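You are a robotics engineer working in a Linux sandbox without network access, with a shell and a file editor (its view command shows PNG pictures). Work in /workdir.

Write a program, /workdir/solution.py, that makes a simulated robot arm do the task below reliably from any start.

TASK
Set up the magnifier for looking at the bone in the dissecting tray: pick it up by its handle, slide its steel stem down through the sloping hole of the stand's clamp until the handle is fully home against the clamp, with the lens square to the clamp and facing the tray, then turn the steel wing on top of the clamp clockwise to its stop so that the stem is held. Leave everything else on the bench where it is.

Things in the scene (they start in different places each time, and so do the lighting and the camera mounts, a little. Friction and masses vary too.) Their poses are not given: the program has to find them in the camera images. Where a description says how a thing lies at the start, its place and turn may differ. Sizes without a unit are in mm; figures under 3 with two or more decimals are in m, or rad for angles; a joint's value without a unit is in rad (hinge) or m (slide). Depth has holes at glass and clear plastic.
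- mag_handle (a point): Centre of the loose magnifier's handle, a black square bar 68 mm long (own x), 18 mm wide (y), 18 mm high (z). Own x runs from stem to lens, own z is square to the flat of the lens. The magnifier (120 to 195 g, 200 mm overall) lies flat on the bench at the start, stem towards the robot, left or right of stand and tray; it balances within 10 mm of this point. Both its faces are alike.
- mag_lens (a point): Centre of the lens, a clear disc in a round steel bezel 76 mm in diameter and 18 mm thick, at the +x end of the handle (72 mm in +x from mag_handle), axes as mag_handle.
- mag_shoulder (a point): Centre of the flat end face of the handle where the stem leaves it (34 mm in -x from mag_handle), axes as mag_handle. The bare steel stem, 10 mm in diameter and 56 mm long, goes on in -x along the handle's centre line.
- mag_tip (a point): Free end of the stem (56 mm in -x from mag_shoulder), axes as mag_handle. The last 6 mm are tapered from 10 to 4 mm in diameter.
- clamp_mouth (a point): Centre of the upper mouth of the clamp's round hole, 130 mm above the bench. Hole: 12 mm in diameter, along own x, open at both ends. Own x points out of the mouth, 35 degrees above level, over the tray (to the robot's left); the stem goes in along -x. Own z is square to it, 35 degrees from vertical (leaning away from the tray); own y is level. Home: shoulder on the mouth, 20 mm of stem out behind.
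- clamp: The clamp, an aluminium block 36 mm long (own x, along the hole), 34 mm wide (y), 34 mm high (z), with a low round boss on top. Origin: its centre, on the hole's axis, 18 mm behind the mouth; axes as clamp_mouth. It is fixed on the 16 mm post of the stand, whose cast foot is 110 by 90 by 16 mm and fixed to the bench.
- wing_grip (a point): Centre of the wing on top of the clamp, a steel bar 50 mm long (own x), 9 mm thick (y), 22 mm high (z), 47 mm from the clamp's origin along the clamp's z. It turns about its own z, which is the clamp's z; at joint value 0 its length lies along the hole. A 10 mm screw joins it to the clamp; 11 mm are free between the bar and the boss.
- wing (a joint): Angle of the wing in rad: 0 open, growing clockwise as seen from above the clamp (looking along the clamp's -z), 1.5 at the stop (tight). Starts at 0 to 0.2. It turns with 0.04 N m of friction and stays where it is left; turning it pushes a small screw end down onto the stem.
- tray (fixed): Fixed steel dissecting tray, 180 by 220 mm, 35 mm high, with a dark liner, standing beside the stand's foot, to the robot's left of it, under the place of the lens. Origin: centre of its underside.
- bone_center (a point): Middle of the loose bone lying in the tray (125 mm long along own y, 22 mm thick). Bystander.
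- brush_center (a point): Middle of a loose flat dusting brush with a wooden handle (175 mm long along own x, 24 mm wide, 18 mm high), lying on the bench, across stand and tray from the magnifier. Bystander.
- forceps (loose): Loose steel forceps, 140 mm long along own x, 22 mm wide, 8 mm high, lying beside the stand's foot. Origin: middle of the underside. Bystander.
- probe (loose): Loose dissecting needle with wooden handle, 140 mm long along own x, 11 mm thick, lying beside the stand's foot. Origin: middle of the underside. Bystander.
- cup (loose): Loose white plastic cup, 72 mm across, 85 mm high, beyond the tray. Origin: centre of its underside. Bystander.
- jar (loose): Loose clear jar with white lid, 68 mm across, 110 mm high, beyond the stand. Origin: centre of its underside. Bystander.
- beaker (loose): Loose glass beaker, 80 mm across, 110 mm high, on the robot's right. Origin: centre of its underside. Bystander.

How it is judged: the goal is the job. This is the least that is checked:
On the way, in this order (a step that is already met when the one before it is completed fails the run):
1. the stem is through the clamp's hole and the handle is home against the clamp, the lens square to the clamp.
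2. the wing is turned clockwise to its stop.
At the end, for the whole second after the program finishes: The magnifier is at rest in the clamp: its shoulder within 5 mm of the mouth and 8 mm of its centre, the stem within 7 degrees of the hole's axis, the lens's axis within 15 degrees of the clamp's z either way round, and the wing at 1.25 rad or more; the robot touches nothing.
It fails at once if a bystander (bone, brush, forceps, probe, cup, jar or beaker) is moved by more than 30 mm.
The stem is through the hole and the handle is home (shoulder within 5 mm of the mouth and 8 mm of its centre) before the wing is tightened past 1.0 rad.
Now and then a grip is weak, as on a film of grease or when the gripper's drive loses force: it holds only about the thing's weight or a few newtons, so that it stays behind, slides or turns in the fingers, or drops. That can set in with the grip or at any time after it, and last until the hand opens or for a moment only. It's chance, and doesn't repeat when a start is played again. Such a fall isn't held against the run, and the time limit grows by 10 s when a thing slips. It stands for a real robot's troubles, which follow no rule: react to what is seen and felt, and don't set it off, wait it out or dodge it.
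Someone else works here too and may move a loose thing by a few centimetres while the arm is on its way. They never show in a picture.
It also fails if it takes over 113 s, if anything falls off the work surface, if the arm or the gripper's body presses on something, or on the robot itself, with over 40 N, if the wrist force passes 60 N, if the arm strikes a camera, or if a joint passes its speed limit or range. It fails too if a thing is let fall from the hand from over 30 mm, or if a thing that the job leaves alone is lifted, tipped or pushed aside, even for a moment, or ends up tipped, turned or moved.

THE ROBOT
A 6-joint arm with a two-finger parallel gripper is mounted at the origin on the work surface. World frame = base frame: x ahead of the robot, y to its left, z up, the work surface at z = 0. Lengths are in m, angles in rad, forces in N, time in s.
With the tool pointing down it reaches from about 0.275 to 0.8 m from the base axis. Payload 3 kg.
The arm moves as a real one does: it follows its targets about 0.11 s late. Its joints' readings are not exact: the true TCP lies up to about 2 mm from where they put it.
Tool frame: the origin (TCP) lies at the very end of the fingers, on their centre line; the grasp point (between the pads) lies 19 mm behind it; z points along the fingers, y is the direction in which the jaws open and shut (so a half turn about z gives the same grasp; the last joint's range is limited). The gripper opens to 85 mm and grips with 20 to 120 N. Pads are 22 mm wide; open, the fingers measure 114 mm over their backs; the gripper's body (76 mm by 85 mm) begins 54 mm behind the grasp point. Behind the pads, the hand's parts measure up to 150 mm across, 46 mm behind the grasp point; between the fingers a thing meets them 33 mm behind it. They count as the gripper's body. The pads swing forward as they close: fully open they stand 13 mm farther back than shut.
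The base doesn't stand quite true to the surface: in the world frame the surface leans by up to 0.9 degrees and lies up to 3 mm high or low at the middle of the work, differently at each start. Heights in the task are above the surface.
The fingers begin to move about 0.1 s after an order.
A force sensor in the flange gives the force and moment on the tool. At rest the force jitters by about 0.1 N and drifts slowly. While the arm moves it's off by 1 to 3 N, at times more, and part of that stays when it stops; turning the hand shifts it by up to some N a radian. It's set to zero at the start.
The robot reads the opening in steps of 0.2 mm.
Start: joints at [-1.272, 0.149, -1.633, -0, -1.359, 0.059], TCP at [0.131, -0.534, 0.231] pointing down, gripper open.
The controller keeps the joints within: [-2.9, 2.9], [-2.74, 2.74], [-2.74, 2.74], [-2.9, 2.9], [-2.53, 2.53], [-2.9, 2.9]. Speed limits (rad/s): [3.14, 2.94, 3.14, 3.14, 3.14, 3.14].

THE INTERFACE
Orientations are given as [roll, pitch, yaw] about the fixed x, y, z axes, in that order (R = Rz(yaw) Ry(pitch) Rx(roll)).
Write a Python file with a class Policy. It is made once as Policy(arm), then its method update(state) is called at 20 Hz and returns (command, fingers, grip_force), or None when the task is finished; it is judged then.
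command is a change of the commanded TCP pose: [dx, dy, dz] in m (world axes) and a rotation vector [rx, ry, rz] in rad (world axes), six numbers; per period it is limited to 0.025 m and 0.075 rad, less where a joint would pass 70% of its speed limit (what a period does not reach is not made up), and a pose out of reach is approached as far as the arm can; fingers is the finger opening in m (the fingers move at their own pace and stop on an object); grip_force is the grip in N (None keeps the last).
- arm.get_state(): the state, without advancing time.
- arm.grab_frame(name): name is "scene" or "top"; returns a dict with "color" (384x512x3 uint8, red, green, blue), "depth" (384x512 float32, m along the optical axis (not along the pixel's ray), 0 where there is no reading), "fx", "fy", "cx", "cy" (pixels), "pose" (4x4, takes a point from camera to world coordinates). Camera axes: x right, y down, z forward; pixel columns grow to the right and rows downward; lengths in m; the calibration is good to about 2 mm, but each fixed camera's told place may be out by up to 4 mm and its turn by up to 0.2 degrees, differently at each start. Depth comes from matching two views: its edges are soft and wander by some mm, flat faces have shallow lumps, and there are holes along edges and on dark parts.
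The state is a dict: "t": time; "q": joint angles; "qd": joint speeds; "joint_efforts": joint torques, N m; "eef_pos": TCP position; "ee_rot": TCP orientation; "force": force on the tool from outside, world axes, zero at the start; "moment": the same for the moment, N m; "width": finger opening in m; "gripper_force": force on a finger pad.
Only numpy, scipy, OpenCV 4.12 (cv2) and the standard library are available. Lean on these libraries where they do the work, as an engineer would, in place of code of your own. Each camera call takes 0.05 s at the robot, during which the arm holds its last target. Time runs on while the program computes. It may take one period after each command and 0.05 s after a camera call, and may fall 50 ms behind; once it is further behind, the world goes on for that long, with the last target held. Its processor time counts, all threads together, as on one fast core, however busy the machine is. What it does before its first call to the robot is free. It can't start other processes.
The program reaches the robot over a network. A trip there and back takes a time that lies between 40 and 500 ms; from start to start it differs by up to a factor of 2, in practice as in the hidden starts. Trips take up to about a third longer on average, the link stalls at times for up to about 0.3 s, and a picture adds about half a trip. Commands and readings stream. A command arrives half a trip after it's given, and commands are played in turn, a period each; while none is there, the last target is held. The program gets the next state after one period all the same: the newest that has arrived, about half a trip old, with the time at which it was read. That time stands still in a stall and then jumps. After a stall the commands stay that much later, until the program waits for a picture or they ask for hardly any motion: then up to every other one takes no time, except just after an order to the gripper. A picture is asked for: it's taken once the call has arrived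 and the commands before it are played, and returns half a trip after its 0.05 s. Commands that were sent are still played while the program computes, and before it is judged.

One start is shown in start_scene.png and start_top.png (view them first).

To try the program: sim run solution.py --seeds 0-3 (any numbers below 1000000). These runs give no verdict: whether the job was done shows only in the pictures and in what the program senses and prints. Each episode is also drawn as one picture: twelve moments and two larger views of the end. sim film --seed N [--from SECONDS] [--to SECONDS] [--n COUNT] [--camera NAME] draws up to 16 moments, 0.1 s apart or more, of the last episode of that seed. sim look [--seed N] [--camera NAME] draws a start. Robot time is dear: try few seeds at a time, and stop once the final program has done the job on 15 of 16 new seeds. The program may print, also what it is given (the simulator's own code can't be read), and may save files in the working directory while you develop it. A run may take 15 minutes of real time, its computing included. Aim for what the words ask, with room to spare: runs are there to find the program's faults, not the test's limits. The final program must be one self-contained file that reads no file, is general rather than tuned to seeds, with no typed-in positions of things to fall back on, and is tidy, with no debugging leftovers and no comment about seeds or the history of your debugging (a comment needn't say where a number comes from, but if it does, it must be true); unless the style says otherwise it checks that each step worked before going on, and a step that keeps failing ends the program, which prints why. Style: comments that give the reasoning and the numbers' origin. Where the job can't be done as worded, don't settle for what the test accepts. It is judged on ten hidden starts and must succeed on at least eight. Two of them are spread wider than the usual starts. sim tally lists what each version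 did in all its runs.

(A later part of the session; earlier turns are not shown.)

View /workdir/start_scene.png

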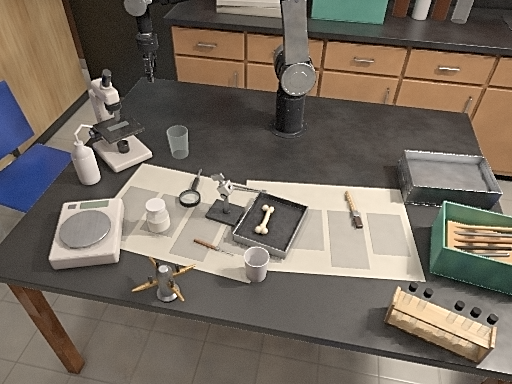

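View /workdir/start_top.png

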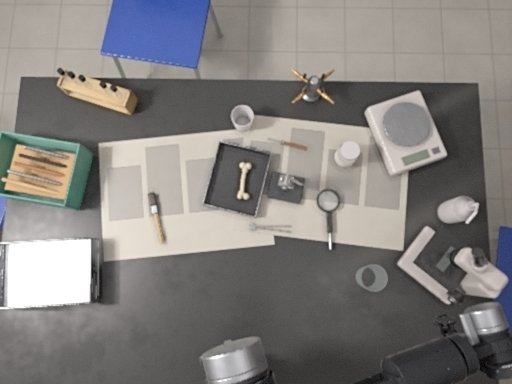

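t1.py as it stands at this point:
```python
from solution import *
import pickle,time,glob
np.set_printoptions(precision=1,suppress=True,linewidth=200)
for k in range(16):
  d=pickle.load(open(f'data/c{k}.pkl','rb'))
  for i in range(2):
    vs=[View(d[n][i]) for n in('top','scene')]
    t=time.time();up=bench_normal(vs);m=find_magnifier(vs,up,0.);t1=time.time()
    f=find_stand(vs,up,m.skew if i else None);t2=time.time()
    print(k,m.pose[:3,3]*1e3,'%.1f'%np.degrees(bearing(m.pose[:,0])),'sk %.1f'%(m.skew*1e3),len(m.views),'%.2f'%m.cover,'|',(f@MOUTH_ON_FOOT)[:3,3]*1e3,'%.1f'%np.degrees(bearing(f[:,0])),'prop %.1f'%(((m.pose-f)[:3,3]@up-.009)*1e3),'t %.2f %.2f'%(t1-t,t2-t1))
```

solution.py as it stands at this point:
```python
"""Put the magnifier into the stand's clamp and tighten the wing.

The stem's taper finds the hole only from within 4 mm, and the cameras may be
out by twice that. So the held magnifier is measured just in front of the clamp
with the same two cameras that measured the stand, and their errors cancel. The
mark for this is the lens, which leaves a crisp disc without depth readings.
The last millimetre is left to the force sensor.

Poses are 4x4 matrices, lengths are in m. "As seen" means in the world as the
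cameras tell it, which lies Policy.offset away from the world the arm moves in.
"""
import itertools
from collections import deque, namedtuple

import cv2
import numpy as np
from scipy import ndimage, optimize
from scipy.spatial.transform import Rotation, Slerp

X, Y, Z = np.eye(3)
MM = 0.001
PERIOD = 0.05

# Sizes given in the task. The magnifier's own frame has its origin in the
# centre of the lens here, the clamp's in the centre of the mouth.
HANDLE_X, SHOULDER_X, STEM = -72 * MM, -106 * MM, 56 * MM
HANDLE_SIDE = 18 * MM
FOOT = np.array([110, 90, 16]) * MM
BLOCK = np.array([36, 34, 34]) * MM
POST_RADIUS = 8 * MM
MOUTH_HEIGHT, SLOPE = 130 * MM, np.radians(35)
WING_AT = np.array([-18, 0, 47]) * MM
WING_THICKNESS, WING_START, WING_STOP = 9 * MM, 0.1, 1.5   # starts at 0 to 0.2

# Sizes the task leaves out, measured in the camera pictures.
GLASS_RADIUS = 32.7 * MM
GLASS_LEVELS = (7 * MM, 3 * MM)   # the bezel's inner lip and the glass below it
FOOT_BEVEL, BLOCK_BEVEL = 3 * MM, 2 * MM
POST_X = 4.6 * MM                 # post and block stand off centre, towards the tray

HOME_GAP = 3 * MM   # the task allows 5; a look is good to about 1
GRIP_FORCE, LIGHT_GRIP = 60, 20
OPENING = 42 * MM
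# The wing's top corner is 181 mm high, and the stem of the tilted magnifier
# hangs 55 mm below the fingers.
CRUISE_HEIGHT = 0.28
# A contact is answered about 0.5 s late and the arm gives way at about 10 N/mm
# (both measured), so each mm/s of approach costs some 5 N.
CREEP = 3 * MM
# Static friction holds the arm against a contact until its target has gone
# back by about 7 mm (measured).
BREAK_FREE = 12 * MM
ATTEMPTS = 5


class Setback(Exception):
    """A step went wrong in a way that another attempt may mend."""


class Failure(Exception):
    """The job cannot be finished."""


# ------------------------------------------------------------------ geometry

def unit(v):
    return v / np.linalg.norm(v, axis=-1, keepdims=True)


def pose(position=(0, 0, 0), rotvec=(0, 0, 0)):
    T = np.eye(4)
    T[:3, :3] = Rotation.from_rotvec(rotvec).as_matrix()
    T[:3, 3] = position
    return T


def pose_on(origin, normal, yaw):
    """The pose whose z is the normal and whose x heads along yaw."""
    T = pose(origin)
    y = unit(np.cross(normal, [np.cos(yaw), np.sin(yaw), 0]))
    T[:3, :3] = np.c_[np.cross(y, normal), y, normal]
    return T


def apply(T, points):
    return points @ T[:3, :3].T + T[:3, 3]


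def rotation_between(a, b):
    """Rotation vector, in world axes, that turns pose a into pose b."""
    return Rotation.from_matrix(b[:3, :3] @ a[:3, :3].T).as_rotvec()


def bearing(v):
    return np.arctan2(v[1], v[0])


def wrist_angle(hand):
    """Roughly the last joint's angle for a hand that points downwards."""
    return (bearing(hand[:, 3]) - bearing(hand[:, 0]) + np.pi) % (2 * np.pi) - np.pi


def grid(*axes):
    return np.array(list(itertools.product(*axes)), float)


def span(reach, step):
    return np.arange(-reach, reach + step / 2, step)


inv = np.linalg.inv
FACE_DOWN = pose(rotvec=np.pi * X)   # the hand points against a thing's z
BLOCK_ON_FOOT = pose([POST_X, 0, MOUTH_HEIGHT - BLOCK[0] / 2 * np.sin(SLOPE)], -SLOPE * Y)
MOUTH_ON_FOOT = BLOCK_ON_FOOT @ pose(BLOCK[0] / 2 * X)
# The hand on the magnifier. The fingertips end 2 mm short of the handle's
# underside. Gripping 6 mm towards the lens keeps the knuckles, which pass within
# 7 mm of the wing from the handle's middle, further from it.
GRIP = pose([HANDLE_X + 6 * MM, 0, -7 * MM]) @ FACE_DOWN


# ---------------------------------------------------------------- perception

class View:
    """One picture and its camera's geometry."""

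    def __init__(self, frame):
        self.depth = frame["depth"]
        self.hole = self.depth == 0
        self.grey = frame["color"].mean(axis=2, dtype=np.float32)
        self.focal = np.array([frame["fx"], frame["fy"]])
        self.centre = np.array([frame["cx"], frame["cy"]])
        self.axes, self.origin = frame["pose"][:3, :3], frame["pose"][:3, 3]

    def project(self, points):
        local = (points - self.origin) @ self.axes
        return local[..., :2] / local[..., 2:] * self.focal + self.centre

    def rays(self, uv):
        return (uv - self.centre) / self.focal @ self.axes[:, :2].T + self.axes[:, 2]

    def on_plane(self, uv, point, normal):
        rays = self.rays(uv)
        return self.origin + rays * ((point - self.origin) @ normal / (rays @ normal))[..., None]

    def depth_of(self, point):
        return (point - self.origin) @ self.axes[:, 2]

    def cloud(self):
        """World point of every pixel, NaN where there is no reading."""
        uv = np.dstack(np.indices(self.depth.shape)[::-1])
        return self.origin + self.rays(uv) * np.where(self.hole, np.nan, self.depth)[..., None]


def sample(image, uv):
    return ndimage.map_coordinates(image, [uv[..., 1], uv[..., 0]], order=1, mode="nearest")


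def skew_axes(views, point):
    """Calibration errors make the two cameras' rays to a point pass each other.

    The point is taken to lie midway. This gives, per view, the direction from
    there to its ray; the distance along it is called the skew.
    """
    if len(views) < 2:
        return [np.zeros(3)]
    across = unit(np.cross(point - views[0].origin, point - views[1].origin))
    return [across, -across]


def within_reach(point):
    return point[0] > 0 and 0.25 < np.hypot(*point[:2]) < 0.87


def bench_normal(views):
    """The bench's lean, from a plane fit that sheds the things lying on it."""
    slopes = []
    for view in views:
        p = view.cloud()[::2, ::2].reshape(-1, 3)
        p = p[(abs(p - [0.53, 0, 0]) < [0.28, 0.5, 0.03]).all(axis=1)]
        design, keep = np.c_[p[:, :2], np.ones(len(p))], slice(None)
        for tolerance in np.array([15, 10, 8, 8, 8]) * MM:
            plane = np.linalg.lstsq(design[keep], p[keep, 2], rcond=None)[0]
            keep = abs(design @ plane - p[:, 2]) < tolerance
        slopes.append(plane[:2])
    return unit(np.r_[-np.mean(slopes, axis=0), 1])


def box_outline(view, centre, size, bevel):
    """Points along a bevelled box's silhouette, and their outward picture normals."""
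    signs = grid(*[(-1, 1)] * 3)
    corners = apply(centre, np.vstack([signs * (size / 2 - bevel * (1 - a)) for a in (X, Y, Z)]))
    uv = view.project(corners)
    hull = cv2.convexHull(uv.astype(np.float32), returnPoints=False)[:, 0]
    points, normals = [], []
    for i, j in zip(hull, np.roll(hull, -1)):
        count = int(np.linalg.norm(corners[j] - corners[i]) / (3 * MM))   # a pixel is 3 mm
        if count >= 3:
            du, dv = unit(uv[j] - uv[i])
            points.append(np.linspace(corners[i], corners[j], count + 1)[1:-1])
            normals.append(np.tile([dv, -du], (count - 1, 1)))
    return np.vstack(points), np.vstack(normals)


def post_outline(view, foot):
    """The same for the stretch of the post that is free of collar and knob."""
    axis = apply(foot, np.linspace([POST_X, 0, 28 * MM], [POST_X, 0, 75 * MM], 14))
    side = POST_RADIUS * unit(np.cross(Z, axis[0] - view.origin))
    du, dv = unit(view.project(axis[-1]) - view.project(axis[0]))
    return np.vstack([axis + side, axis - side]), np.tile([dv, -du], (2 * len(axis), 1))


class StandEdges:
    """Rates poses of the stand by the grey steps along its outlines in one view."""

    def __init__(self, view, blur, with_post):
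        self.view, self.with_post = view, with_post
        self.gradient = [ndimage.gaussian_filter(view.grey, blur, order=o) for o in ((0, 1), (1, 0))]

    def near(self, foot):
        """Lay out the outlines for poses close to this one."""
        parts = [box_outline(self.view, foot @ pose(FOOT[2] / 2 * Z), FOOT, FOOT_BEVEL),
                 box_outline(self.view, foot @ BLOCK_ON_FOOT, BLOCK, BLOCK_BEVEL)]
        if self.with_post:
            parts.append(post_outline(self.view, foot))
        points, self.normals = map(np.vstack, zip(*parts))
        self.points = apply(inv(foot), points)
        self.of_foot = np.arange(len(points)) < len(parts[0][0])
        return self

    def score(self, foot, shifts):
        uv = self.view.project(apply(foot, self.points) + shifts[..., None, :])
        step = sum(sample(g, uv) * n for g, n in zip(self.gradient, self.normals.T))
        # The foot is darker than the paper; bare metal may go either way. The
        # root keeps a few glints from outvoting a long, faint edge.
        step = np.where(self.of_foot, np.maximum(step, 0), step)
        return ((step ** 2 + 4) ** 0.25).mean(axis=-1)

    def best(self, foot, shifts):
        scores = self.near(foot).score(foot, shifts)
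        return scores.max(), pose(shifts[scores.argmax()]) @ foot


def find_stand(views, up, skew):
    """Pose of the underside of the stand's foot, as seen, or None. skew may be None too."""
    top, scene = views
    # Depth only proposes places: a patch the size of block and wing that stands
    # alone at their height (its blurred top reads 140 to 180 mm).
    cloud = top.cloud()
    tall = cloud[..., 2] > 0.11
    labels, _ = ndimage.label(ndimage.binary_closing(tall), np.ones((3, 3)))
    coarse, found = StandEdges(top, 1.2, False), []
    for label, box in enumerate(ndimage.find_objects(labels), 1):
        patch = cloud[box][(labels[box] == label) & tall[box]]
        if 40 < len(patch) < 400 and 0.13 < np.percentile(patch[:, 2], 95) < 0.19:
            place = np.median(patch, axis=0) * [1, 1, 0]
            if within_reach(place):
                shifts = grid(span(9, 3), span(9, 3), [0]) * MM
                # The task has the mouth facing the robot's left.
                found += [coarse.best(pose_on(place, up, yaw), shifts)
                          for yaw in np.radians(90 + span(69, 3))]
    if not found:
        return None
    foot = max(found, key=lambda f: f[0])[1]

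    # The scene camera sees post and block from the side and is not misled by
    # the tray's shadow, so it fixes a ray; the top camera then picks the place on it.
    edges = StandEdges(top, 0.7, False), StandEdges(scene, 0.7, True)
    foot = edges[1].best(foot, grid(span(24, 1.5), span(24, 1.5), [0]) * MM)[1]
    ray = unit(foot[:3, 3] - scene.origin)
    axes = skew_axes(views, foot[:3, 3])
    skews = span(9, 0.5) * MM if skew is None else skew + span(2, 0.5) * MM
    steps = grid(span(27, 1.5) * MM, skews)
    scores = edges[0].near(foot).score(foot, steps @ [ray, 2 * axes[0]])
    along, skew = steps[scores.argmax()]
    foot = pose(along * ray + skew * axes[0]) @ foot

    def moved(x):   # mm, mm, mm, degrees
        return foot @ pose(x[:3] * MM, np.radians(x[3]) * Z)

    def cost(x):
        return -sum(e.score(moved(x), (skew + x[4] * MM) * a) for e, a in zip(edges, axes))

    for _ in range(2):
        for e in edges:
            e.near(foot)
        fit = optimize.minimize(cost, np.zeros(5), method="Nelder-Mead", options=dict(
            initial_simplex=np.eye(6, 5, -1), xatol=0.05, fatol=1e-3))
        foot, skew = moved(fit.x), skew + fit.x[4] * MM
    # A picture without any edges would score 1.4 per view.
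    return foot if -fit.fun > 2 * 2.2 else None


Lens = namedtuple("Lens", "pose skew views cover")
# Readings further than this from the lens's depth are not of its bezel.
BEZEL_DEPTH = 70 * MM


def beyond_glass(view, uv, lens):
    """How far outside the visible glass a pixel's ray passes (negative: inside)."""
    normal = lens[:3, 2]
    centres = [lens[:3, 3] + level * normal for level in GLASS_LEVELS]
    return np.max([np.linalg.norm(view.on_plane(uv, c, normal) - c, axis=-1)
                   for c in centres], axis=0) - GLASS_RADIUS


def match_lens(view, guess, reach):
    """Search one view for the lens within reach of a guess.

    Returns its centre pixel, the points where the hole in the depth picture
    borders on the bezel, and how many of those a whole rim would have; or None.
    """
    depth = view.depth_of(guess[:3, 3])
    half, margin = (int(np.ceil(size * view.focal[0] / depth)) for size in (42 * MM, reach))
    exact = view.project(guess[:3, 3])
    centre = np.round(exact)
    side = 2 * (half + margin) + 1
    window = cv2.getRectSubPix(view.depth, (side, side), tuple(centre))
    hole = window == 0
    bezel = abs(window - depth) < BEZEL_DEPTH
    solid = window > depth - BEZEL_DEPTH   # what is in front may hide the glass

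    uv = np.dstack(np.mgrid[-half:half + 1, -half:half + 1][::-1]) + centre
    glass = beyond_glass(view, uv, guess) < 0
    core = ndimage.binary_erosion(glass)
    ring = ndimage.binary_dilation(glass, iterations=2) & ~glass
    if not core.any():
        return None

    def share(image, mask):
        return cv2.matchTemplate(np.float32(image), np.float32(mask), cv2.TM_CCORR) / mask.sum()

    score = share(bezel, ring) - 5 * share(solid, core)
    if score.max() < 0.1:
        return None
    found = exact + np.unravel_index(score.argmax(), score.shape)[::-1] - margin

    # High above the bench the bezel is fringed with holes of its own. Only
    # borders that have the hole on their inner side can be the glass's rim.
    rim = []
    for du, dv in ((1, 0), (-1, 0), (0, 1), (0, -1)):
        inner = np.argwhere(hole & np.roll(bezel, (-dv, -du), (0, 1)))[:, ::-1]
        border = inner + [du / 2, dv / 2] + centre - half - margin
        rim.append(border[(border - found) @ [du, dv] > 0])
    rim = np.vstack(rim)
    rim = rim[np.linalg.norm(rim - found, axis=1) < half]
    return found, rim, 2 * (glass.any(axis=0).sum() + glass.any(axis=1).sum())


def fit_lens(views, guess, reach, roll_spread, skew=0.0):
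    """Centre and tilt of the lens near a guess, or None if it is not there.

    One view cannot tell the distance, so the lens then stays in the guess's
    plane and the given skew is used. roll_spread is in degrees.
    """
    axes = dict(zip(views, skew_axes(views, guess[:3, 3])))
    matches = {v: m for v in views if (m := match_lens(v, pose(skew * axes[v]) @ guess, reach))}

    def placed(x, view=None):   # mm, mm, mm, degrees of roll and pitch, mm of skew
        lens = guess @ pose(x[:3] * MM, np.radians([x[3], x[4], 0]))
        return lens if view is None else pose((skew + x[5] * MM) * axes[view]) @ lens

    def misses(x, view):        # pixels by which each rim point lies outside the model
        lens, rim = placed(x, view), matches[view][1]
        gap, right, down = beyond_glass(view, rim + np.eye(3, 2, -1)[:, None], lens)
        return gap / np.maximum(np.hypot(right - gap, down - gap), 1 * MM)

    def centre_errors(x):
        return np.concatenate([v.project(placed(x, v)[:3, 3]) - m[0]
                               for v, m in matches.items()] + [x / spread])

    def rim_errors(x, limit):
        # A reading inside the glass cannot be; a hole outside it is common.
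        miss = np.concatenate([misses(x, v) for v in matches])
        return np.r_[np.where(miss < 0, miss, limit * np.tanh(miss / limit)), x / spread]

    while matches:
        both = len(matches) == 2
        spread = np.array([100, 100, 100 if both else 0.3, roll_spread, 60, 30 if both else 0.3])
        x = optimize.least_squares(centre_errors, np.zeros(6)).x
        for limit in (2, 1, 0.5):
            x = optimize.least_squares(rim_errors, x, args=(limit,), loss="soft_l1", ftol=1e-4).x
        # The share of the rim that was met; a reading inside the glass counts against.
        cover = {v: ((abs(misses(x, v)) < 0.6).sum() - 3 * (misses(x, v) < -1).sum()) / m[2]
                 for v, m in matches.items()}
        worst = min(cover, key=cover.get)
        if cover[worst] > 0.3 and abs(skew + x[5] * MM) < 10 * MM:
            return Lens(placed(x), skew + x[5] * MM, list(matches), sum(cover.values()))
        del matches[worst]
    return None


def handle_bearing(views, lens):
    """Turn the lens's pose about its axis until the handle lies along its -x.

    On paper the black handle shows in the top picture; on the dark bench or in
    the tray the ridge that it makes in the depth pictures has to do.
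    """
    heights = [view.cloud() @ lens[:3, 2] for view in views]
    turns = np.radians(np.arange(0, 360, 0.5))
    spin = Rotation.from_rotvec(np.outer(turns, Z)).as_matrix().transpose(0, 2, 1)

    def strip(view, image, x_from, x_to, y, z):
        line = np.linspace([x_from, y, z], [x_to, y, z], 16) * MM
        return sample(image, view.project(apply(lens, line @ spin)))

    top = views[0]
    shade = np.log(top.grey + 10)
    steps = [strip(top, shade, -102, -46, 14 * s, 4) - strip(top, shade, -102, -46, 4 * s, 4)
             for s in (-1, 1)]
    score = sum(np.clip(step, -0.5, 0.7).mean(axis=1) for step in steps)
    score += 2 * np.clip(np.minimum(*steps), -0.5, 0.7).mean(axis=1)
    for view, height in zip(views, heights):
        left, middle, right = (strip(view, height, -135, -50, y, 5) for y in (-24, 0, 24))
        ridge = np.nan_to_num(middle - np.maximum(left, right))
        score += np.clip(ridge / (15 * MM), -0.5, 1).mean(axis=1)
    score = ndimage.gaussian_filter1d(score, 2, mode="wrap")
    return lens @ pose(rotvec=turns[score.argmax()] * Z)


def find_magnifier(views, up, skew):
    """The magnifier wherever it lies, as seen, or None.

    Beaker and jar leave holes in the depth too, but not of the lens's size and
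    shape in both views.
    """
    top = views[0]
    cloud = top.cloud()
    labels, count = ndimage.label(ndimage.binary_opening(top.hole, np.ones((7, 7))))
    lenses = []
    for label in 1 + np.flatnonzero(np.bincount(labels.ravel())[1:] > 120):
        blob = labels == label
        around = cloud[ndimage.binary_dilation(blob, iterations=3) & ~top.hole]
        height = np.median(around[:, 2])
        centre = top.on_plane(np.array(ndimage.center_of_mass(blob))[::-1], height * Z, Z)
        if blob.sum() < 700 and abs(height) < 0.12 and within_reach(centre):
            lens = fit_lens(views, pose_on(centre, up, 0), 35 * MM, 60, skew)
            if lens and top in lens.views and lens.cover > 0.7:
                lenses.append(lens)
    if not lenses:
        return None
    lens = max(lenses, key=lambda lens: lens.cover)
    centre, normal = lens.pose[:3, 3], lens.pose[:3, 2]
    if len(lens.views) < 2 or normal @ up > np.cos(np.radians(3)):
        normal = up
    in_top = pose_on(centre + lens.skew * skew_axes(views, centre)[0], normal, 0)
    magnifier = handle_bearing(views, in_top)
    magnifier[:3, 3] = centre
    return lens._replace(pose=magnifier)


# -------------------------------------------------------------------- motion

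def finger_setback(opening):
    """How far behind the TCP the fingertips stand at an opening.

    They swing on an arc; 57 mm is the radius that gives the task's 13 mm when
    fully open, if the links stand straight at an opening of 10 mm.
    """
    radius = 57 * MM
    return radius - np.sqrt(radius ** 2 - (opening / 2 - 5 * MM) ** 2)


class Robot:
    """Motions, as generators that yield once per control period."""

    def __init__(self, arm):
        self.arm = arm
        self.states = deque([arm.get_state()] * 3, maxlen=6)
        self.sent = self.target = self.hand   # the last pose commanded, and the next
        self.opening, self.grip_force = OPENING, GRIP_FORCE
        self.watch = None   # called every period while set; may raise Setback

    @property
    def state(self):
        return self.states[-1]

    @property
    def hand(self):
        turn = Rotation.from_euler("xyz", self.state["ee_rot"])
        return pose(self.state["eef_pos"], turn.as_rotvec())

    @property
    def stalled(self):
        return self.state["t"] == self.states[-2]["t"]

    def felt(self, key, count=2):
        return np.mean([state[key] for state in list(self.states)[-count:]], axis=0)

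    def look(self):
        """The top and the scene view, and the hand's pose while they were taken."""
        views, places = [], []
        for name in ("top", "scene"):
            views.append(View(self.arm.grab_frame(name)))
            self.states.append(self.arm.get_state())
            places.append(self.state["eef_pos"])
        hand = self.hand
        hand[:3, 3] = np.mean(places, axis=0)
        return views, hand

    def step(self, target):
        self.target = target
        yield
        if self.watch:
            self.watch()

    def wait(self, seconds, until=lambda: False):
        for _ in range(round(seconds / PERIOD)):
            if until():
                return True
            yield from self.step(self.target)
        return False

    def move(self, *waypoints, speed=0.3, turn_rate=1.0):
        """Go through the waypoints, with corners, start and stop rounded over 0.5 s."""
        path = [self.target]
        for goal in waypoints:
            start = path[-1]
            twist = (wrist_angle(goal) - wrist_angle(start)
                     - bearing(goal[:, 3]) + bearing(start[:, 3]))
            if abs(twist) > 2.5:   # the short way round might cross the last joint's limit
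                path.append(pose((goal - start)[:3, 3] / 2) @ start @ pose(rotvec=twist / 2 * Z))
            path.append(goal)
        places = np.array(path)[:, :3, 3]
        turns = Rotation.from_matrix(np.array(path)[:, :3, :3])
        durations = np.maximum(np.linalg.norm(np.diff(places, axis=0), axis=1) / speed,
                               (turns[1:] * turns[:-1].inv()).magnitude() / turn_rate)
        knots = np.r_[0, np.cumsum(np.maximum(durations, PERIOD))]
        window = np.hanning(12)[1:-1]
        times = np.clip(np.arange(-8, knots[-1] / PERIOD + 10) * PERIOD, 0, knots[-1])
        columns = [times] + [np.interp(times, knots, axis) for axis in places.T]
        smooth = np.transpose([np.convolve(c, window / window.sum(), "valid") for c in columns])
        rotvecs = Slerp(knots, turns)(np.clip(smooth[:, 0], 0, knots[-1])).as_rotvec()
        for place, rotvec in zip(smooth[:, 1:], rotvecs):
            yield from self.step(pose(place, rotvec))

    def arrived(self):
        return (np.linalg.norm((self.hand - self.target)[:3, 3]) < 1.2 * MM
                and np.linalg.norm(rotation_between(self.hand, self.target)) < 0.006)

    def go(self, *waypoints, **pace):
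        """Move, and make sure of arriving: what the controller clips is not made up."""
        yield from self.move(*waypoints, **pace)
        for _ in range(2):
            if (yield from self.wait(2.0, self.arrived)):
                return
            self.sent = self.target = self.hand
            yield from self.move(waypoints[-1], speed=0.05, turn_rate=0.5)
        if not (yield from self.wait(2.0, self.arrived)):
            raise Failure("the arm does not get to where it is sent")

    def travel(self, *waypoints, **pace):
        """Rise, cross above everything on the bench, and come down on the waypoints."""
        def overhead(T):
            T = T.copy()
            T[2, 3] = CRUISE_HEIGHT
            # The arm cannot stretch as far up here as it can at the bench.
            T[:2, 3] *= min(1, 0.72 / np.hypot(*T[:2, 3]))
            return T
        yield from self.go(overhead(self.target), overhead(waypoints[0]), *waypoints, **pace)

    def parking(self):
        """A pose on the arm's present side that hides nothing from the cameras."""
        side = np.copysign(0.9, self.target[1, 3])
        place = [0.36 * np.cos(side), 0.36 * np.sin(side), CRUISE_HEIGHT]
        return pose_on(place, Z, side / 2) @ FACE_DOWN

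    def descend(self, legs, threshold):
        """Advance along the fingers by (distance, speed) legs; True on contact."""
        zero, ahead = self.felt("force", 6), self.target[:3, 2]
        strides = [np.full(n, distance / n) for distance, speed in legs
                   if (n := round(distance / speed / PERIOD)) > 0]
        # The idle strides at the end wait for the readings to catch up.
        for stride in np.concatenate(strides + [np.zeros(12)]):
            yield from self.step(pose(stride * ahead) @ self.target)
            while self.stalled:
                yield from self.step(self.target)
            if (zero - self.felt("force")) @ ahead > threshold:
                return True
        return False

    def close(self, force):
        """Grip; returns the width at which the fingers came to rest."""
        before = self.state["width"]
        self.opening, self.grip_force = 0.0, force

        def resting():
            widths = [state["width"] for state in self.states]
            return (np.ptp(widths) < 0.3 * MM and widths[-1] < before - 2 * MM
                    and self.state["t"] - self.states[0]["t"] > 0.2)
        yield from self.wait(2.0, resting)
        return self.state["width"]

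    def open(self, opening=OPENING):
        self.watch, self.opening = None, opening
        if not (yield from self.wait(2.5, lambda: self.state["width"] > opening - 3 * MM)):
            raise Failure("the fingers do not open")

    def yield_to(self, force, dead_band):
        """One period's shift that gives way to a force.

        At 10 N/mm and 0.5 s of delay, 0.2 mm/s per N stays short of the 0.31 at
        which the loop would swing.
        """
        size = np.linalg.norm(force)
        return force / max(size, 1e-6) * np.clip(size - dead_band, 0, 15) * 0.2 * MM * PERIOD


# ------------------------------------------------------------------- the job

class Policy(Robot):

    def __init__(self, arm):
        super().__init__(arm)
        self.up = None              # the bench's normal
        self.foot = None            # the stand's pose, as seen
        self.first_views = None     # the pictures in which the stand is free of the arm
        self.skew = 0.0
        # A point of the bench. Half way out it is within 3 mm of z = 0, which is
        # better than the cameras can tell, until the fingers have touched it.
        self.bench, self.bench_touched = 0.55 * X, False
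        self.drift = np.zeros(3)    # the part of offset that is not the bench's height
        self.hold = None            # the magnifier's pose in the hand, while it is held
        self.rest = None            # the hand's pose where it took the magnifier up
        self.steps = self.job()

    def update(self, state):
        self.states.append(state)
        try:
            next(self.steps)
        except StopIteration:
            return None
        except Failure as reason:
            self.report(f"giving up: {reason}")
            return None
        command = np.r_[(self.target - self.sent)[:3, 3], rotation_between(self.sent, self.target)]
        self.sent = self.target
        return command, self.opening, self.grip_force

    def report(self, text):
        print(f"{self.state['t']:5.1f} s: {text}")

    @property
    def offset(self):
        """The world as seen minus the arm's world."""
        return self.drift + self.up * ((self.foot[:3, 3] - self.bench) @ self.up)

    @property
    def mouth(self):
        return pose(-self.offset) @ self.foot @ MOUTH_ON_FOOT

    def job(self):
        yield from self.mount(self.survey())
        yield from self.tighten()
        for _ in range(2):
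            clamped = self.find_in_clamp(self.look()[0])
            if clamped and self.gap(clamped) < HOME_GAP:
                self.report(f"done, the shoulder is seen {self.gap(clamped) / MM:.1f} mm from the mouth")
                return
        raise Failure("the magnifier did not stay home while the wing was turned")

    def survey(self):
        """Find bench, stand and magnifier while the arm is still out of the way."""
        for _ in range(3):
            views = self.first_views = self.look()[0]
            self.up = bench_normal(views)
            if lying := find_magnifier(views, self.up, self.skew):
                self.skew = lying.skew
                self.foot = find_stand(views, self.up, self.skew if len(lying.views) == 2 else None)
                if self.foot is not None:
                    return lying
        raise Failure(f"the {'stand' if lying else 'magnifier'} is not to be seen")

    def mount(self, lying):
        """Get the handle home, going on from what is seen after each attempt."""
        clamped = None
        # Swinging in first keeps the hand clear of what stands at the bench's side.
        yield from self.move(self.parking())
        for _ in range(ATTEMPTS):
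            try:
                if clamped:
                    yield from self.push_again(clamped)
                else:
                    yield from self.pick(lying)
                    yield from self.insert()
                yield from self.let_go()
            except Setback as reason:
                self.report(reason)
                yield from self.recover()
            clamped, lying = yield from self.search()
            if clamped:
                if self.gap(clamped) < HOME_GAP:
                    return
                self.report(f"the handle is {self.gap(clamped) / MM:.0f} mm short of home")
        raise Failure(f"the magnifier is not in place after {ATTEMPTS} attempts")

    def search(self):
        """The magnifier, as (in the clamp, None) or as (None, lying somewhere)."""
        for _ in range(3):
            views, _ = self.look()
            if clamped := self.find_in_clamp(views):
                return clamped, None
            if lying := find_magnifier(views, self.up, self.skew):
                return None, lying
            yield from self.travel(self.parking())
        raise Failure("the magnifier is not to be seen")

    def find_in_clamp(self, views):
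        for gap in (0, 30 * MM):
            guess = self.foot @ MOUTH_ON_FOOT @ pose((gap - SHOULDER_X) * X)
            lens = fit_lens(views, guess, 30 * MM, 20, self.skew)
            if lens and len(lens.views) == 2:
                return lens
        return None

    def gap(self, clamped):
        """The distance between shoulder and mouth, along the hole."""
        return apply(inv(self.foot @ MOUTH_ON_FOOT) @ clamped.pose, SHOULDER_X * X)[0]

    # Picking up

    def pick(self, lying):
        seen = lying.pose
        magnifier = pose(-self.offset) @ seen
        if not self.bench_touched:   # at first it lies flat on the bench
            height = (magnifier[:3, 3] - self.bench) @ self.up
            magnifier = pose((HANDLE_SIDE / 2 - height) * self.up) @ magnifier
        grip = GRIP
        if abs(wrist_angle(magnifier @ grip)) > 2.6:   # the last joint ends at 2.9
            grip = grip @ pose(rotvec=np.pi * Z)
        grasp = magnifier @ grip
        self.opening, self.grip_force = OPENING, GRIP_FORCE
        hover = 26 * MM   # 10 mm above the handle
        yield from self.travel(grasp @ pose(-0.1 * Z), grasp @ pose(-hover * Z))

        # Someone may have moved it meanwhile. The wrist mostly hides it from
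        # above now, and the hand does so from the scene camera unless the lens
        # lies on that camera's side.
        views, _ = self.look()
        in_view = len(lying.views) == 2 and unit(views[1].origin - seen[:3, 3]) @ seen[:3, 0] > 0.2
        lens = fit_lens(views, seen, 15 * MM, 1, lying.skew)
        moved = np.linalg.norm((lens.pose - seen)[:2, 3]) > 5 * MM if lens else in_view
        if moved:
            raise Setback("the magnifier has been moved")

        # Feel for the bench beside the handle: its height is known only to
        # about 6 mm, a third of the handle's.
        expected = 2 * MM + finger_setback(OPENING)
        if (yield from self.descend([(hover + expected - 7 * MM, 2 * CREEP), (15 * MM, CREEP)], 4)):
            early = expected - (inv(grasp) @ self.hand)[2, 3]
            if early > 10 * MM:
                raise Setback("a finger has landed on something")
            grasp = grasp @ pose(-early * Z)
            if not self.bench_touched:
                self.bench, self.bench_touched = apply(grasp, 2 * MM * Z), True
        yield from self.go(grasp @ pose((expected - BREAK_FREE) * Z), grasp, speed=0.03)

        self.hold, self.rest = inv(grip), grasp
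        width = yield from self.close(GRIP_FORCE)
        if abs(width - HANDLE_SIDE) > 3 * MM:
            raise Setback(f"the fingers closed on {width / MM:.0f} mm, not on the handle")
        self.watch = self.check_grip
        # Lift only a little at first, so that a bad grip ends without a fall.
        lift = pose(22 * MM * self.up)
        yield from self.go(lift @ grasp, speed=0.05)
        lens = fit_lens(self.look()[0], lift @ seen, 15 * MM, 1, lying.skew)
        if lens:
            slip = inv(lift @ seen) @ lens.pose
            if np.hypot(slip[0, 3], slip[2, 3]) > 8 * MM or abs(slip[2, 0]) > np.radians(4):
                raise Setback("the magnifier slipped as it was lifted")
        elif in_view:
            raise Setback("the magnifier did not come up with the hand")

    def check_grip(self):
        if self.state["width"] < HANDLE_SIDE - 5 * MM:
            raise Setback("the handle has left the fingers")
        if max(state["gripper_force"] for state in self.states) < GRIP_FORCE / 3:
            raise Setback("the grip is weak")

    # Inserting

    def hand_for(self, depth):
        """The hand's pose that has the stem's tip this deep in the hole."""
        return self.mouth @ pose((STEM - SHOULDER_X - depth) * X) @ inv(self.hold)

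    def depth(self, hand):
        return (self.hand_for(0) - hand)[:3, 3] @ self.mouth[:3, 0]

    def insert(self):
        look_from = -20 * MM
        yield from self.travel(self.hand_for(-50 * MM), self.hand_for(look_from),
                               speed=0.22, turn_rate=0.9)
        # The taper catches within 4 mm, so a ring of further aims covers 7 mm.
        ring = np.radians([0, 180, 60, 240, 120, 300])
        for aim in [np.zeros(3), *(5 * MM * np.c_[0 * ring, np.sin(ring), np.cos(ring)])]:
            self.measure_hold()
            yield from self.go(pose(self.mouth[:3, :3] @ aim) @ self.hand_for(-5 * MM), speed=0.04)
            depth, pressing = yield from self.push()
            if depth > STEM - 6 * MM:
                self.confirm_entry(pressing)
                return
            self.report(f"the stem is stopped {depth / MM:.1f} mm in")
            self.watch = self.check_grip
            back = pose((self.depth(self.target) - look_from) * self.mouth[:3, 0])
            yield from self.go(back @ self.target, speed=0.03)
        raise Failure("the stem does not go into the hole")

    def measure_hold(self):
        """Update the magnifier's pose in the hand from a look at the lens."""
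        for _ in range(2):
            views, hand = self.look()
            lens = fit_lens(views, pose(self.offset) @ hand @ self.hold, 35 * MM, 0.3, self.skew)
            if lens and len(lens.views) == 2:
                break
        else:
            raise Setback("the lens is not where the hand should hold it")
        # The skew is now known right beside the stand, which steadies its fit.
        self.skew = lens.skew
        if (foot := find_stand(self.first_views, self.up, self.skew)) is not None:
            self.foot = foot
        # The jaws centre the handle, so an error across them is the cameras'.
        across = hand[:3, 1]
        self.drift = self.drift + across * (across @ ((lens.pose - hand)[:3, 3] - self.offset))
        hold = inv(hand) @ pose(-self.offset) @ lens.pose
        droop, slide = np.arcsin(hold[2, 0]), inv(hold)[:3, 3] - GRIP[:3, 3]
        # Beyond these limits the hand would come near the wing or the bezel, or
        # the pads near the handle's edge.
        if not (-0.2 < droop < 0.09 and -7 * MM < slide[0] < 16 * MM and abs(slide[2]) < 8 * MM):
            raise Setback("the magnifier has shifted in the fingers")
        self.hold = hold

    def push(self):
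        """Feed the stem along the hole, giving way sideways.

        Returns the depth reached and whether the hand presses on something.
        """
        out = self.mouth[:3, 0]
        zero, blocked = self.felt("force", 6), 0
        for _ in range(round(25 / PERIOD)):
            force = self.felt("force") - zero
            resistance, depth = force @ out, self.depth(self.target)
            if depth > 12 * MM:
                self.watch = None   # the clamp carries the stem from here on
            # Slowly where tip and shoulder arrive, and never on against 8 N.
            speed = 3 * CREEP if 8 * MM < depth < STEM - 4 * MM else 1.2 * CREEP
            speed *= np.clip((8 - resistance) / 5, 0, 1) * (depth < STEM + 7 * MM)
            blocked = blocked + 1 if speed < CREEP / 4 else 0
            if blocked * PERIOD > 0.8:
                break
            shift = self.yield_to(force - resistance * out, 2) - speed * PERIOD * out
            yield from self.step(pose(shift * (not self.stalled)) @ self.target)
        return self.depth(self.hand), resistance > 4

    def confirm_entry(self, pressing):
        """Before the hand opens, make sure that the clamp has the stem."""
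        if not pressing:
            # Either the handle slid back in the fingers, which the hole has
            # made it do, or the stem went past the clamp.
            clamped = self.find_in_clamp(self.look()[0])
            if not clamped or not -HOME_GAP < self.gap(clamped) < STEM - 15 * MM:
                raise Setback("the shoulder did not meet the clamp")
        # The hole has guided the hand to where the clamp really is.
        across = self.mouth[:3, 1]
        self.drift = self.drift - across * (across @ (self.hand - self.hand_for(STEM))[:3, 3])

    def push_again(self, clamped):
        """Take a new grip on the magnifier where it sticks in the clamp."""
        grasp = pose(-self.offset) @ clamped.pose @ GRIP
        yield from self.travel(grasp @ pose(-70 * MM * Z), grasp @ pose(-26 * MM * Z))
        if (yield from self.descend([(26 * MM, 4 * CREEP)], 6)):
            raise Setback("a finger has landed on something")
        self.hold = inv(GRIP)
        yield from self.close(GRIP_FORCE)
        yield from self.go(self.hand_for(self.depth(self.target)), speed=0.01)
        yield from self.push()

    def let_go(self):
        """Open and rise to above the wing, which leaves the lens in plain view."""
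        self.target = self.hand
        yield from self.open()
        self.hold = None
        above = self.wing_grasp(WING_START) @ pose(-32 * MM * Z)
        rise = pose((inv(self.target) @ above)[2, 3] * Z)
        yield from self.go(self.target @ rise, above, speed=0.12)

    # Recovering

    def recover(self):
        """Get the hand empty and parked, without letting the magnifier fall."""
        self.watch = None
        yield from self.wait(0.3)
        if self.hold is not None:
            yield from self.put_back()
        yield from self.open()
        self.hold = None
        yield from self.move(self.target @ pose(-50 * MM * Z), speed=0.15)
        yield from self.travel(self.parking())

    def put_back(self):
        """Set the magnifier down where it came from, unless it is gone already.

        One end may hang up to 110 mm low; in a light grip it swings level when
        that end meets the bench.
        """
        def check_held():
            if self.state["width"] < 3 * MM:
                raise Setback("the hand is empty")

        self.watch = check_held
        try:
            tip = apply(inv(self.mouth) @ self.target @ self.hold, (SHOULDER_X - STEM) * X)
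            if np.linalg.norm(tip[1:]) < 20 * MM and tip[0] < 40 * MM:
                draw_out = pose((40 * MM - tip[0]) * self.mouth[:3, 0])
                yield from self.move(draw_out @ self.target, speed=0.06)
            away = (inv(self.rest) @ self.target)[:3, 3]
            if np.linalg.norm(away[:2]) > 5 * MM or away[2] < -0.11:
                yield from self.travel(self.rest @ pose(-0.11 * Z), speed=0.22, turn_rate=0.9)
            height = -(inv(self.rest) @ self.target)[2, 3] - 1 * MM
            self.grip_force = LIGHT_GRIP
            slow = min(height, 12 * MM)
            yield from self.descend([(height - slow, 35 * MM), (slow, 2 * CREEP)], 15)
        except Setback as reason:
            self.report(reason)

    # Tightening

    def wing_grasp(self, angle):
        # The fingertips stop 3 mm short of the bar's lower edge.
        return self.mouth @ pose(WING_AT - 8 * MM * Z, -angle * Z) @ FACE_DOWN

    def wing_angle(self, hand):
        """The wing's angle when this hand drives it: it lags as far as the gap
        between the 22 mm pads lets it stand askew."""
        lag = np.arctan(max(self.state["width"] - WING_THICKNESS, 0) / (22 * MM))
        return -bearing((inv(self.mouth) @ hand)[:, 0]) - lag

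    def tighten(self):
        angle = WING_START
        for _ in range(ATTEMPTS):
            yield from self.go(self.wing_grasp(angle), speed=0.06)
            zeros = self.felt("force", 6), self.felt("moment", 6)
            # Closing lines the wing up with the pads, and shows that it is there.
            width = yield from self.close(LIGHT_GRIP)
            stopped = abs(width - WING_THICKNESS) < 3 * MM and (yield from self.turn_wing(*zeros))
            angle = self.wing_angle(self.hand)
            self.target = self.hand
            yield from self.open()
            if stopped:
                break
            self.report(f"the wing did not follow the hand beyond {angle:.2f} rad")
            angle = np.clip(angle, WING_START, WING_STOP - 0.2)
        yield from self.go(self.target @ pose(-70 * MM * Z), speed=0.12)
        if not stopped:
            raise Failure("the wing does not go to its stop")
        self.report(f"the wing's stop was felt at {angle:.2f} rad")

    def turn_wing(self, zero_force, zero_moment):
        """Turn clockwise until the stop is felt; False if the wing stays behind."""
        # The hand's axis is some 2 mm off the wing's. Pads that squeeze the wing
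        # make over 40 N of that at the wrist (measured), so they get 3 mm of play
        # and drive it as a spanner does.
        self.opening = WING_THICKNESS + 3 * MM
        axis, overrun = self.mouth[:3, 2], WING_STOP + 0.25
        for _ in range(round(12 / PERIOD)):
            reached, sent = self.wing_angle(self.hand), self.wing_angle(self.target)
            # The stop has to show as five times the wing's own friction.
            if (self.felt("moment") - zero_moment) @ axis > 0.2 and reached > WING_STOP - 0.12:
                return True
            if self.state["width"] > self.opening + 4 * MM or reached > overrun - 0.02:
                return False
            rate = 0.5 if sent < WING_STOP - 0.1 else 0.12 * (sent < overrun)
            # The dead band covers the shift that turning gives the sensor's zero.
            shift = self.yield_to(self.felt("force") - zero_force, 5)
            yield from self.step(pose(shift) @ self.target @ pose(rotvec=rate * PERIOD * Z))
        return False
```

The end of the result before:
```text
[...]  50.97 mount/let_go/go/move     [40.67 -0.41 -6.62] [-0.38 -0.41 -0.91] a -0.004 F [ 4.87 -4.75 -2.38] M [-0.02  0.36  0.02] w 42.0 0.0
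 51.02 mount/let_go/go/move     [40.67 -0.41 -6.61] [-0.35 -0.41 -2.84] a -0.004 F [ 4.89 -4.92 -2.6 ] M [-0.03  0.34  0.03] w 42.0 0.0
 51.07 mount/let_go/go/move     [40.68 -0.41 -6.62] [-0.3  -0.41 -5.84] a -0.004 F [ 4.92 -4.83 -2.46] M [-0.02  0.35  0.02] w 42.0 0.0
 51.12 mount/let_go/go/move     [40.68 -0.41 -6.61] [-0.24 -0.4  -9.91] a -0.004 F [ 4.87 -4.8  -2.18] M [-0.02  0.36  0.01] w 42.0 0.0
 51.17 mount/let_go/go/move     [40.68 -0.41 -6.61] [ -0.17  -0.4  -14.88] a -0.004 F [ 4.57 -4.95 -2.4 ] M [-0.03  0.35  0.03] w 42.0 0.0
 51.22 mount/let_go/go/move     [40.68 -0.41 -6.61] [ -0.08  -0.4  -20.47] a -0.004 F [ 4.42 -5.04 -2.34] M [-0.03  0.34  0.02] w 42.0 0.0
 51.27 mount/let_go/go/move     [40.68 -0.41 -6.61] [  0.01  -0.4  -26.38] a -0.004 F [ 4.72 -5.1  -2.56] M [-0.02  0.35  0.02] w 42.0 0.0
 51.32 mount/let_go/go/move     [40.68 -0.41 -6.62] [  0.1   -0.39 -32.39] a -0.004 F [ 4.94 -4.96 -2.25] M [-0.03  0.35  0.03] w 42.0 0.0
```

```bash
cd /workdir; python3 - <<'E'
s=open('solution.py').read()
def rep(a,b):
    global s
    assert s.count(a)==1,(s.count(a),a)
    s=s.replace(a,b)
rep('''class Setback(Exception):
    """A step went wrong in a way that another attempt may mend."""


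class Failure(Exception):
    """The job cannot be finished."""
''','''class Failure(Exception):
    """The job cannot be finished."""


class Setback(Failure):
    """A step went wrong in a way that another attempt may mend."""
''')
rep('''# A contact is answered about 0.5 s late and the arm gives way at about 10 N/mm
# (both measured), so each mm/s of approach costs some 5 N.
CREEP = 3 * MM
''','''# A contact is answered about 0.5 s late and the arm gives way at 10 to 15 N/mm
# (both measured), so each mm/s of approach costs up to 8 N.
CREEP = 2.5 * MM
''')
rep('''HOME_GAP = 3 * MM   # the task allows 5; a look is good to about 1
''','''# What counts as home: the task allows 5 mm and 15 degrees, and a look is good
# to about 1 mm and 1 degree.
HOME_GAP, HOME_ROLL = 3 * MM, np.radians(8)
''')
rep('''POST_X = 4.6 * MM                 # post and block stand off centre, towards the tray
''','''POST_X = 4.6 * MM                 # post and block stand off centre, towards the tray
# Checked against the lens of a magnifier that sits in the clamp, the outlines
# put the stand this much too near the scene camera.
STAND_BIAS = 1.3 * MM
''')
rep("return foot if -fit.fun > 2 * 2.2 else None","return pose(STAND_BIAS * ray) @ foot if -fit.fun > 2 * 2.2 else None")
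rep('''        # The foot is darker than the paper; bare metal may go either way. The
        # root keeps a few glints from outvoting a long, faint edge.
        step = np.where(self.of_foot, np.maximum(step, 0), step)
''','''        # The foot is darker than the paper, though not always than the bare
        # bench; metal may go either way. The root keeps a few glints from
        # outvoting a long, faint edge.
        step = np.where(self.of_foot & (step < 0), step / 3, step)
''')
rep("def fit_lens(views, guess, reach, roll_spread, skew=0.0):","def fit_lens(views, guess, reach, skew, roll=60, pitch=60):")
rep("plane and the given skew is used. roll_spread is in degrees.","plane and the given skew is used. roll and pitch say, in degrees, how\n    loosely the lens is tied to the guess's tilt.")
rep("roll_spread, 60, 30 if","roll, pitch, 30 if")
rep("35 * MM, 60, skew)","35 * MM, skew)")
s=s.replace("15 * MM, 1, lying.skew)","15 * MM, lying.skew, roll=1)")
rep('''        yield from self.move(*waypoints, **pace)
        for _ in range(2):
            if (yield from self.wait(2.0, self.arrived)):
                return
            self.sent = self.target = self.hand
            yield from self.move(waypoints[-1], speed=0.05, turn_rate=0.5)
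        if not (yield from self.wait(2.0, self.arrived)):
            raise Failure("the arm does not get to where it is sent")
''','''        yield from self.move(*waypoints, **pace)
        if (yield from self.wait(2.0, self.arrived)):
            return
        # The sensor's zero wanders by up to 10 N; more than that is a contact.
        if np.linalg.norm(self.felt("force")) < 12:
            self.sent = self.target = self.hand
            yield from self.move(waypoints[-1], speed=0.05, turn_rate=0.5)
            if (yield from self.wait(2.0, self.arrived)):
                return
        raise Setback("the arm does not get to where it is sent")
''')
rep("self.target)) < 0.006)","self.target)) < 0.012)")
rep('''        for _ in range(2):
            clamped = self.find_in_clamp(self.look()[0])
            if clamped and self.gap(clamped) < HOME_GAP:
                self.report(f"done, the shoulder is seen {self.gap(clamped) / MM:.1f} mm from the mouth")
                return
        raise Failure("the magnifier did not stay home while the wing was turned")
''','''        for _ in range(2):
            seat = self.find_in_clamp(self.look()[0])
            if seat and seat.home:
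                self.report(f"done: {seat}")
                return
        raise Failure(f"the magnifier did not stay home while the wing was turned: {seat}")
''')
rep("        clamped = None\n        # Swinging","        seat = None\n        # Swinging")
rep('''                if clamped:
                    yield from self.push_again(clamped)''','''                if seat:
                    yield from self.push_again(seat)''')
rep('''            clamped, lying = yield from self.search()
            if clamped:
                if self.gap(clamped) < HOME_GAP:
                    return
                self.report(f"the handle is {self.gap(clamped) / MM:.0f} mm short of home")
''','''            seat, lying = yield from self.search()
            if seat:
                if seat.home:
                    return
                self.report(f"not home yet: {seat}")
''')
rep('''            if clamped := self.find_in_clamp(views):
                return clamped, None''','''            if seat := self.find_in_clamp(views):
                return seat, None''')
a=s.index("    def find_in_clamp(self, views):"); b=s.index("    # Picking up")
s=s[:a]+'''    def find_in_clamp(self, views):
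        """How the magnifier sits in the clamp, or None if it is not there."""
        mouth = self.foot @ MOUTH_ON_FOOT
        for gap in (0, 30 * MM):
            # The hole's 2 mm of play let it droop the more, the less of the stem is in.
            droop = 2 * MM / min(BLOCK[0], STEM - 6 * MM - gap)
            guess = mouth @ pose(-1 * MM * Z, droop * Y) @ pose((gap - SHOULDER_X) * X)
            lens = fit_lens(views, guess, 25 * MM, self.skew)
            # The scene camera may see the lens too nearly edge on.
            if lens and views[0] in lens.views:
                return Seat(inv(mouth) @ lens.pose)
        return None

'''+s[b:]
rep('''class Policy(Robot):
''','''class Seat:
    """How the magnifier sits in the clamp, from its pose relative to the mouth."""

    def __init__(self, lens):
        self.lens = lens[:3, 3]
        self.gap = apply(lens, SHOULDER_X * X)[0]
        self.roll, self.droop, _ = Rotation.from_matrix(lens[:3, :3]).as_euler("xyz")
        self.home = abs(self.gap) < HOME_GAP and abs(self.roll) < HOME_ROLL

    def __str__(self):
        return (f"shoulder {self.gap / MM:.1f} mm from the mouth, "
                f"lens {np.degrees(self.roll):.1f} degrees from square")


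class Policy(Robot):
''')
a=s.index("    def insert(self):"); b=s.index("        # The skew is now known")
s=s[:a]+'''    def showing(self):
        """The hand's pose for measuring the magnifier, 20 mm before the mouth.

        It is rolled about the stem until the scene camera looks down on the
        lens by at least 27 degrees; much flatter, the bezel hides the glass.
        """
        lens = self.hand_for(-20 * MM) @ self.hold
        sight = unit(apply(inv(lens), self.first_views[1].origin))
        roll = np.clip(np.radians(27) - np.arcsin(sight[2]), 0, np.radians(25))
        return lens @ pose(rotvec=-np.sign(sight[1]) * roll * X) @ inv(self.hold)

    def insert(self):
        yield from self.travel(pose(30 * MM * self.mouth[:3, 0]) @ self.showing(), self.showing(),
                               speed=0.22, turn_rate=0.9)
        # The taper catches within 4 mm, so a ring of further aims covers 7 mm.
        ring = np.radians([180, 0, 60, 240, 120, 300])
        for aim in [np.zeros(3), *(5 * MM * np.c_[0 * ring, np.sin(ring), np.cos(ring)])]:
            self.measure_hold()
            start = pose(self.mouth[:3, :3] @ aim) @ self.hand_for(-5 * MM)
            yield from self.go(start, speed=0.04, turn_rate=0.4)
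            depth, pressing = yield from self.push()
            if depth > STEM - 6 * MM:
                self.confirm_entry(pressing)
                return
            self.report(f"the stem is stopped {depth / MM:.1f} mm in")
            self.watch = self.check_grip
            back = pose((self.depth(self.target) + BREAK_FREE) * self.mouth[:3, 0])
            yield from self.go(back @ self.target, self.showing(), speed=0.03, turn_rate=0.4)
        raise Failure("the stem does not go into the hole")

    def measure_hold(self):
        """Update the magnifier's pose in the hand from a look at the lens."""
        for _ in range(2):
            views, hand = self.look()
            guess = pose(self.offset) @ hand @ self.hold
            lens = fit_lens(views, guess, 35 * MM, self.skew, roll=0.1)
            if lens and len(lens.views) == 2:
                break
        else:
            raise Setback("the lens is not where the hand should hold it")
        # The measured pitch scatters by 0.6 degrees, which is 1.7 mm at the tip.
        # Unless it shows a real turn in the fingers, the grip is the better witness.
        if np.linalg.norm(rotation_between(guess, lens.pose)) < np.radians(2):
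            guess[:3, 3] = lens.pose[:3, 3]
            steady = fit_lens(views, guess, 6 * MM, lens.skew, roll=0.1, pitch=0.1)
            if steady and len(steady.views) == 2:
                lens = steady
'''+s[b:]
rep("speed = 3 * CREEP if 8 * MM < depth < STEM - 4 * MM else 1.2 * CREEP","speed = 3.6 * CREEP if 8 * MM < depth < STEM - 5 * MM else 1.3 * CREEP")
rep('''            clamped = self.find_in_clamp(self.look()[0])
            if not clamped or not -HOME_GAP < self.gap(clamped) < STEM - 15 * MM:''','''            seat = self.find_in_clamp(self.look()[0])
            if not seat or not -HOME_GAP < seat.gap < STEM - 15 * MM:''')
rep('''    def push_again(self, clamped):
        """Take a new grip on the magnifier where it sticks in the clamp."""
        grasp = pose(-self.offset) @ clamped.pose @ GRIP
''','''    def push_again(self, seat):
        """Take a new grip on the magnifier in the clamp; the pads square it up."""
        grasp = self.mouth @ pose(seat.lens * [1, 0, 1], seat.droop * Y) @ GRIP
''')
rep("yield from self.go(self.hand_for(self.depth(self.target)), speed=0.01)","yield from self.move(self.hand_for(self.depth(self.target)), speed=0.01, turn_rate=0.1)\n        yield from self.wait(0.6)")
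rep('''        self.target = self.hand
        yield from self.open()
        self.hold = None
        above''','''        # Let go all at once, the round stem rolls as it drops into the hole's
        # play. Pads that back off slowly keep the square handle square.
        self.target, self.watch = self.hand, None
        for self.opening in np.linspace(HANDLE_SIDE - 1 * MM, HANDLE_SIDE + 4 * MM, 24):
            yield from self.step(self.target)
        yield from self.open()
        self.hold = None
        above''')
rep("so they get 3 mm of play","so they get 5 mm of play"); rep("WING_THICKNESS + 3 * MM\n","WING_THICKNESS + 5 * MM\n")
rep('''            # The stop has to show as five times the wing's own friction.
            if (self.felt("moment") - zero_moment) @ axis > 0.2 and''','''            # The screw on the stem and an off-centre push make up to 0.2 N m
            # (measured); the stop has to show as twice that.
            if (self.felt("moment") - zero_moment) @ axis > 0.4 and''')
rep("rate = 0.5 if sent < WING_STOP - 0.1 else 0.12 *","rate = 0.5 if sent < WING_STOP - 0.08 else 0.09 *")
open('solution.py','w').write(s)
t=open('dev_tail.py').read()
t=t[:t.index("        if l:\n")]+'''        if l: print(f'   seat lens {l.lens*1e3} gap {l.gap*1e3:.1f} roll {np.degrees(l.roll):.1f} droop {np.degrees(l.droop):.1f}')
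        return l
'''
open('dev_tail.py','w').write(t)
E
cat > t4.py <<'E'
# robustness of the stand fit when the paper round the foot is replaced by dark bench
from solution import *
import solution as S,pickle
np.set_printoptions(precision=1,suppress=True,linewidth=200)
mn=optimize.minimize;last=[0]
def m2(*a,**k):
    r=mn(*a,**k);last[0]=-r.fun;return r
optimize.minimize=m2
for k in range(16):
    d=pickle.load(open(f'data/c{k}.pkl','rb'))
    vs=[View(d[n][0]) for n in('top','scene')];up=bench_normal(vs);m=find_magnifier(vs,up,0.)
    f=find_stand(vs,up,m.skew);o=[f'{k} {(f@MOUTH_ON_FOOT)[:3,3]*1e3} {last[0]:.1f}']
    for cut in(0,.03):
      vs=[View(d[n][0]) for n in('top','scene')]
      for v in vs:
        uv=np.dstack(np.indices((384,512))[::-1]);p=v.on_plane(uv,f[:3,3],up)
        keep=np.zeros((384*4,512*4),np.uint8)
        ff=pose(m.skew*skew_axes(vs,f[:3,3])[vs.index(v)]-STAND_BIAS*unit(f[:3,3]-vs[1].origin))@f
        for c,sz,b in((ff@pose(FOOT[2]/2*Z),FOOT,.003),(ff@BLOCK_ON_FOOT,BLOCK,.002),(ff@pose([POST_X,0,.06]),np.array([.015,.015,.1]),.003)):
            q=v.project(apply(c,np.vstack([grid(*[(-1,1)]*3)*(sz/2-b*(1-a)) for a in np.eye(3)])))
            cv2.fillConvexPoly(keep,cv2.convexHull(np.round((q+.5)*4-.5).astype(np.int32)),255)
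        keep=cv2.GaussianBlur(cv2.resize(keep,(512,384),interpolation=cv2.INTER_AREA)/255.,(0,0),.8)
        dark=(p[...,0]<f[0,3]+cut)
        g=np.where(keep>.02,np.where(keep>.97,v.grey,np.minimum(v.grey,95)*keep+85*(1-keep)),85+np.random.randn(384,512)*1.5)
        v.grey=np.float32(np.where(dark,g,v.grey))
      g=find_stand(vs,up,m.skew)
      o.append(f'| {last[0]:.1f} '+('none' if g is None else f"{(inv(f@MOUTH_ON_FOOT)@g@MOUTH_ON_FOOT)[:3,3]*1e3} {np.degrees(rotation_between(f,g)[2]):.1f}"))
    print(*o)
E
python3 t4.py
```

```text
0 [538.8 -15.6 122.5] 10.2 | 6.4 [ 1.5 -3.7  3.1] 0.9 | 5.9 [ 1.4 -3.8  3.4] 0.6
1 [ 570.8 -128.9  132.3] 9.9 | 6.8 [ 0.7 -0.7 -0.3] 0.0 | 6.5 [ 1.1 -0.8 -0.3] 0.3
2 [536.1 -51.5 132.7] 9.9 | 6.3 [ 2.  -4.9  0.6] -2.6 | 5.9 [ 2.7 -4.8 -0.8] -2.0
3 [ 595.4 -221.   124.2] 9.5 | 7.0 [ 0.1 -1.  -0.5] -0.3 | 6.6 [ 0.3 -1.  -0.5] -0.2
4 [446.5 -73.9 131.1] 9.6 | 7.3 [-0.1 -0.3 -0.4] -0.4 | 6.7 [-0.4 -0.2 -0. ] -0.8
5 [545.3 -25.4 126.5] 10.8 | 7.4 [ 0.1 -0.7 -0.3] 0.4 | 6.9 [-0.2 -0.6 -0.2] 0.5
6 [ 469.9 -224.3  123.9] 10.7 | 7.4 [-0.6 -0.4 -0.9] -0.8 | 6.9 [-0.3 -0.5 -1. ] -0.1
7 [526.6  17.3 128.7] 10.3 | 6.8 [-0.4  0.3 -1.3] -0.1 | 6.4 [ 0.3  0.3 -0.8] 0.2
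8 [468.8 -91.9 122.3] 10.0 | 7.3 [-0.7 -0.3 -0.2] 0.1 | 6.6 [-0.7 -0.4 -0.1] 0.0
9 [ 476.  -186.4  126. ] 10.4 | 7.0 [-0.7 -0.8 -0.6] -0.5 | 6.4 [-0.2 -0.8 -0.8] -0.1
10 [479.  -51.4 133.6] 9.6 | 6.7 [-0.6 -0.3 -1.1] -0.5 | 6.1 [-0.3 -0.5 -0.7] -0.8
11 [600.9 -64.  129.2] 9.6 | 6.5 [ 0.5 -0.7  0.5] 1.2 | 5.9 [ 1.8 -0.5 -1. ] 0.8
12 [437.7 -22.2 123.9] 9.5 | 7.2 [ 0.7 -0.7  0.3] -0.3 | 6.6 [-0.2 -0.7  0.6] 0.2
13 [ 587.4 -169.8  133.6] 9.7 | 6.5 [ 0.4 -0.7 -0.4] 0.6 | 6.3 [ 0.4 -0.7 -0.4] 0.6
14 [ 537.9 -140.6  137.2] 10.3 | 6.6 [ 2.8 -5.1  2. ] -1.3 | 6.0 [ 2.3 -5.   1.4] -0.9
15 [626.4 -71.5 135.3] 9.8 | 7.0 [ 0.5 -0.6 -0.4] -0.8 | 6.6 [ 1.1 -0.5 -0.1] -0.6
```

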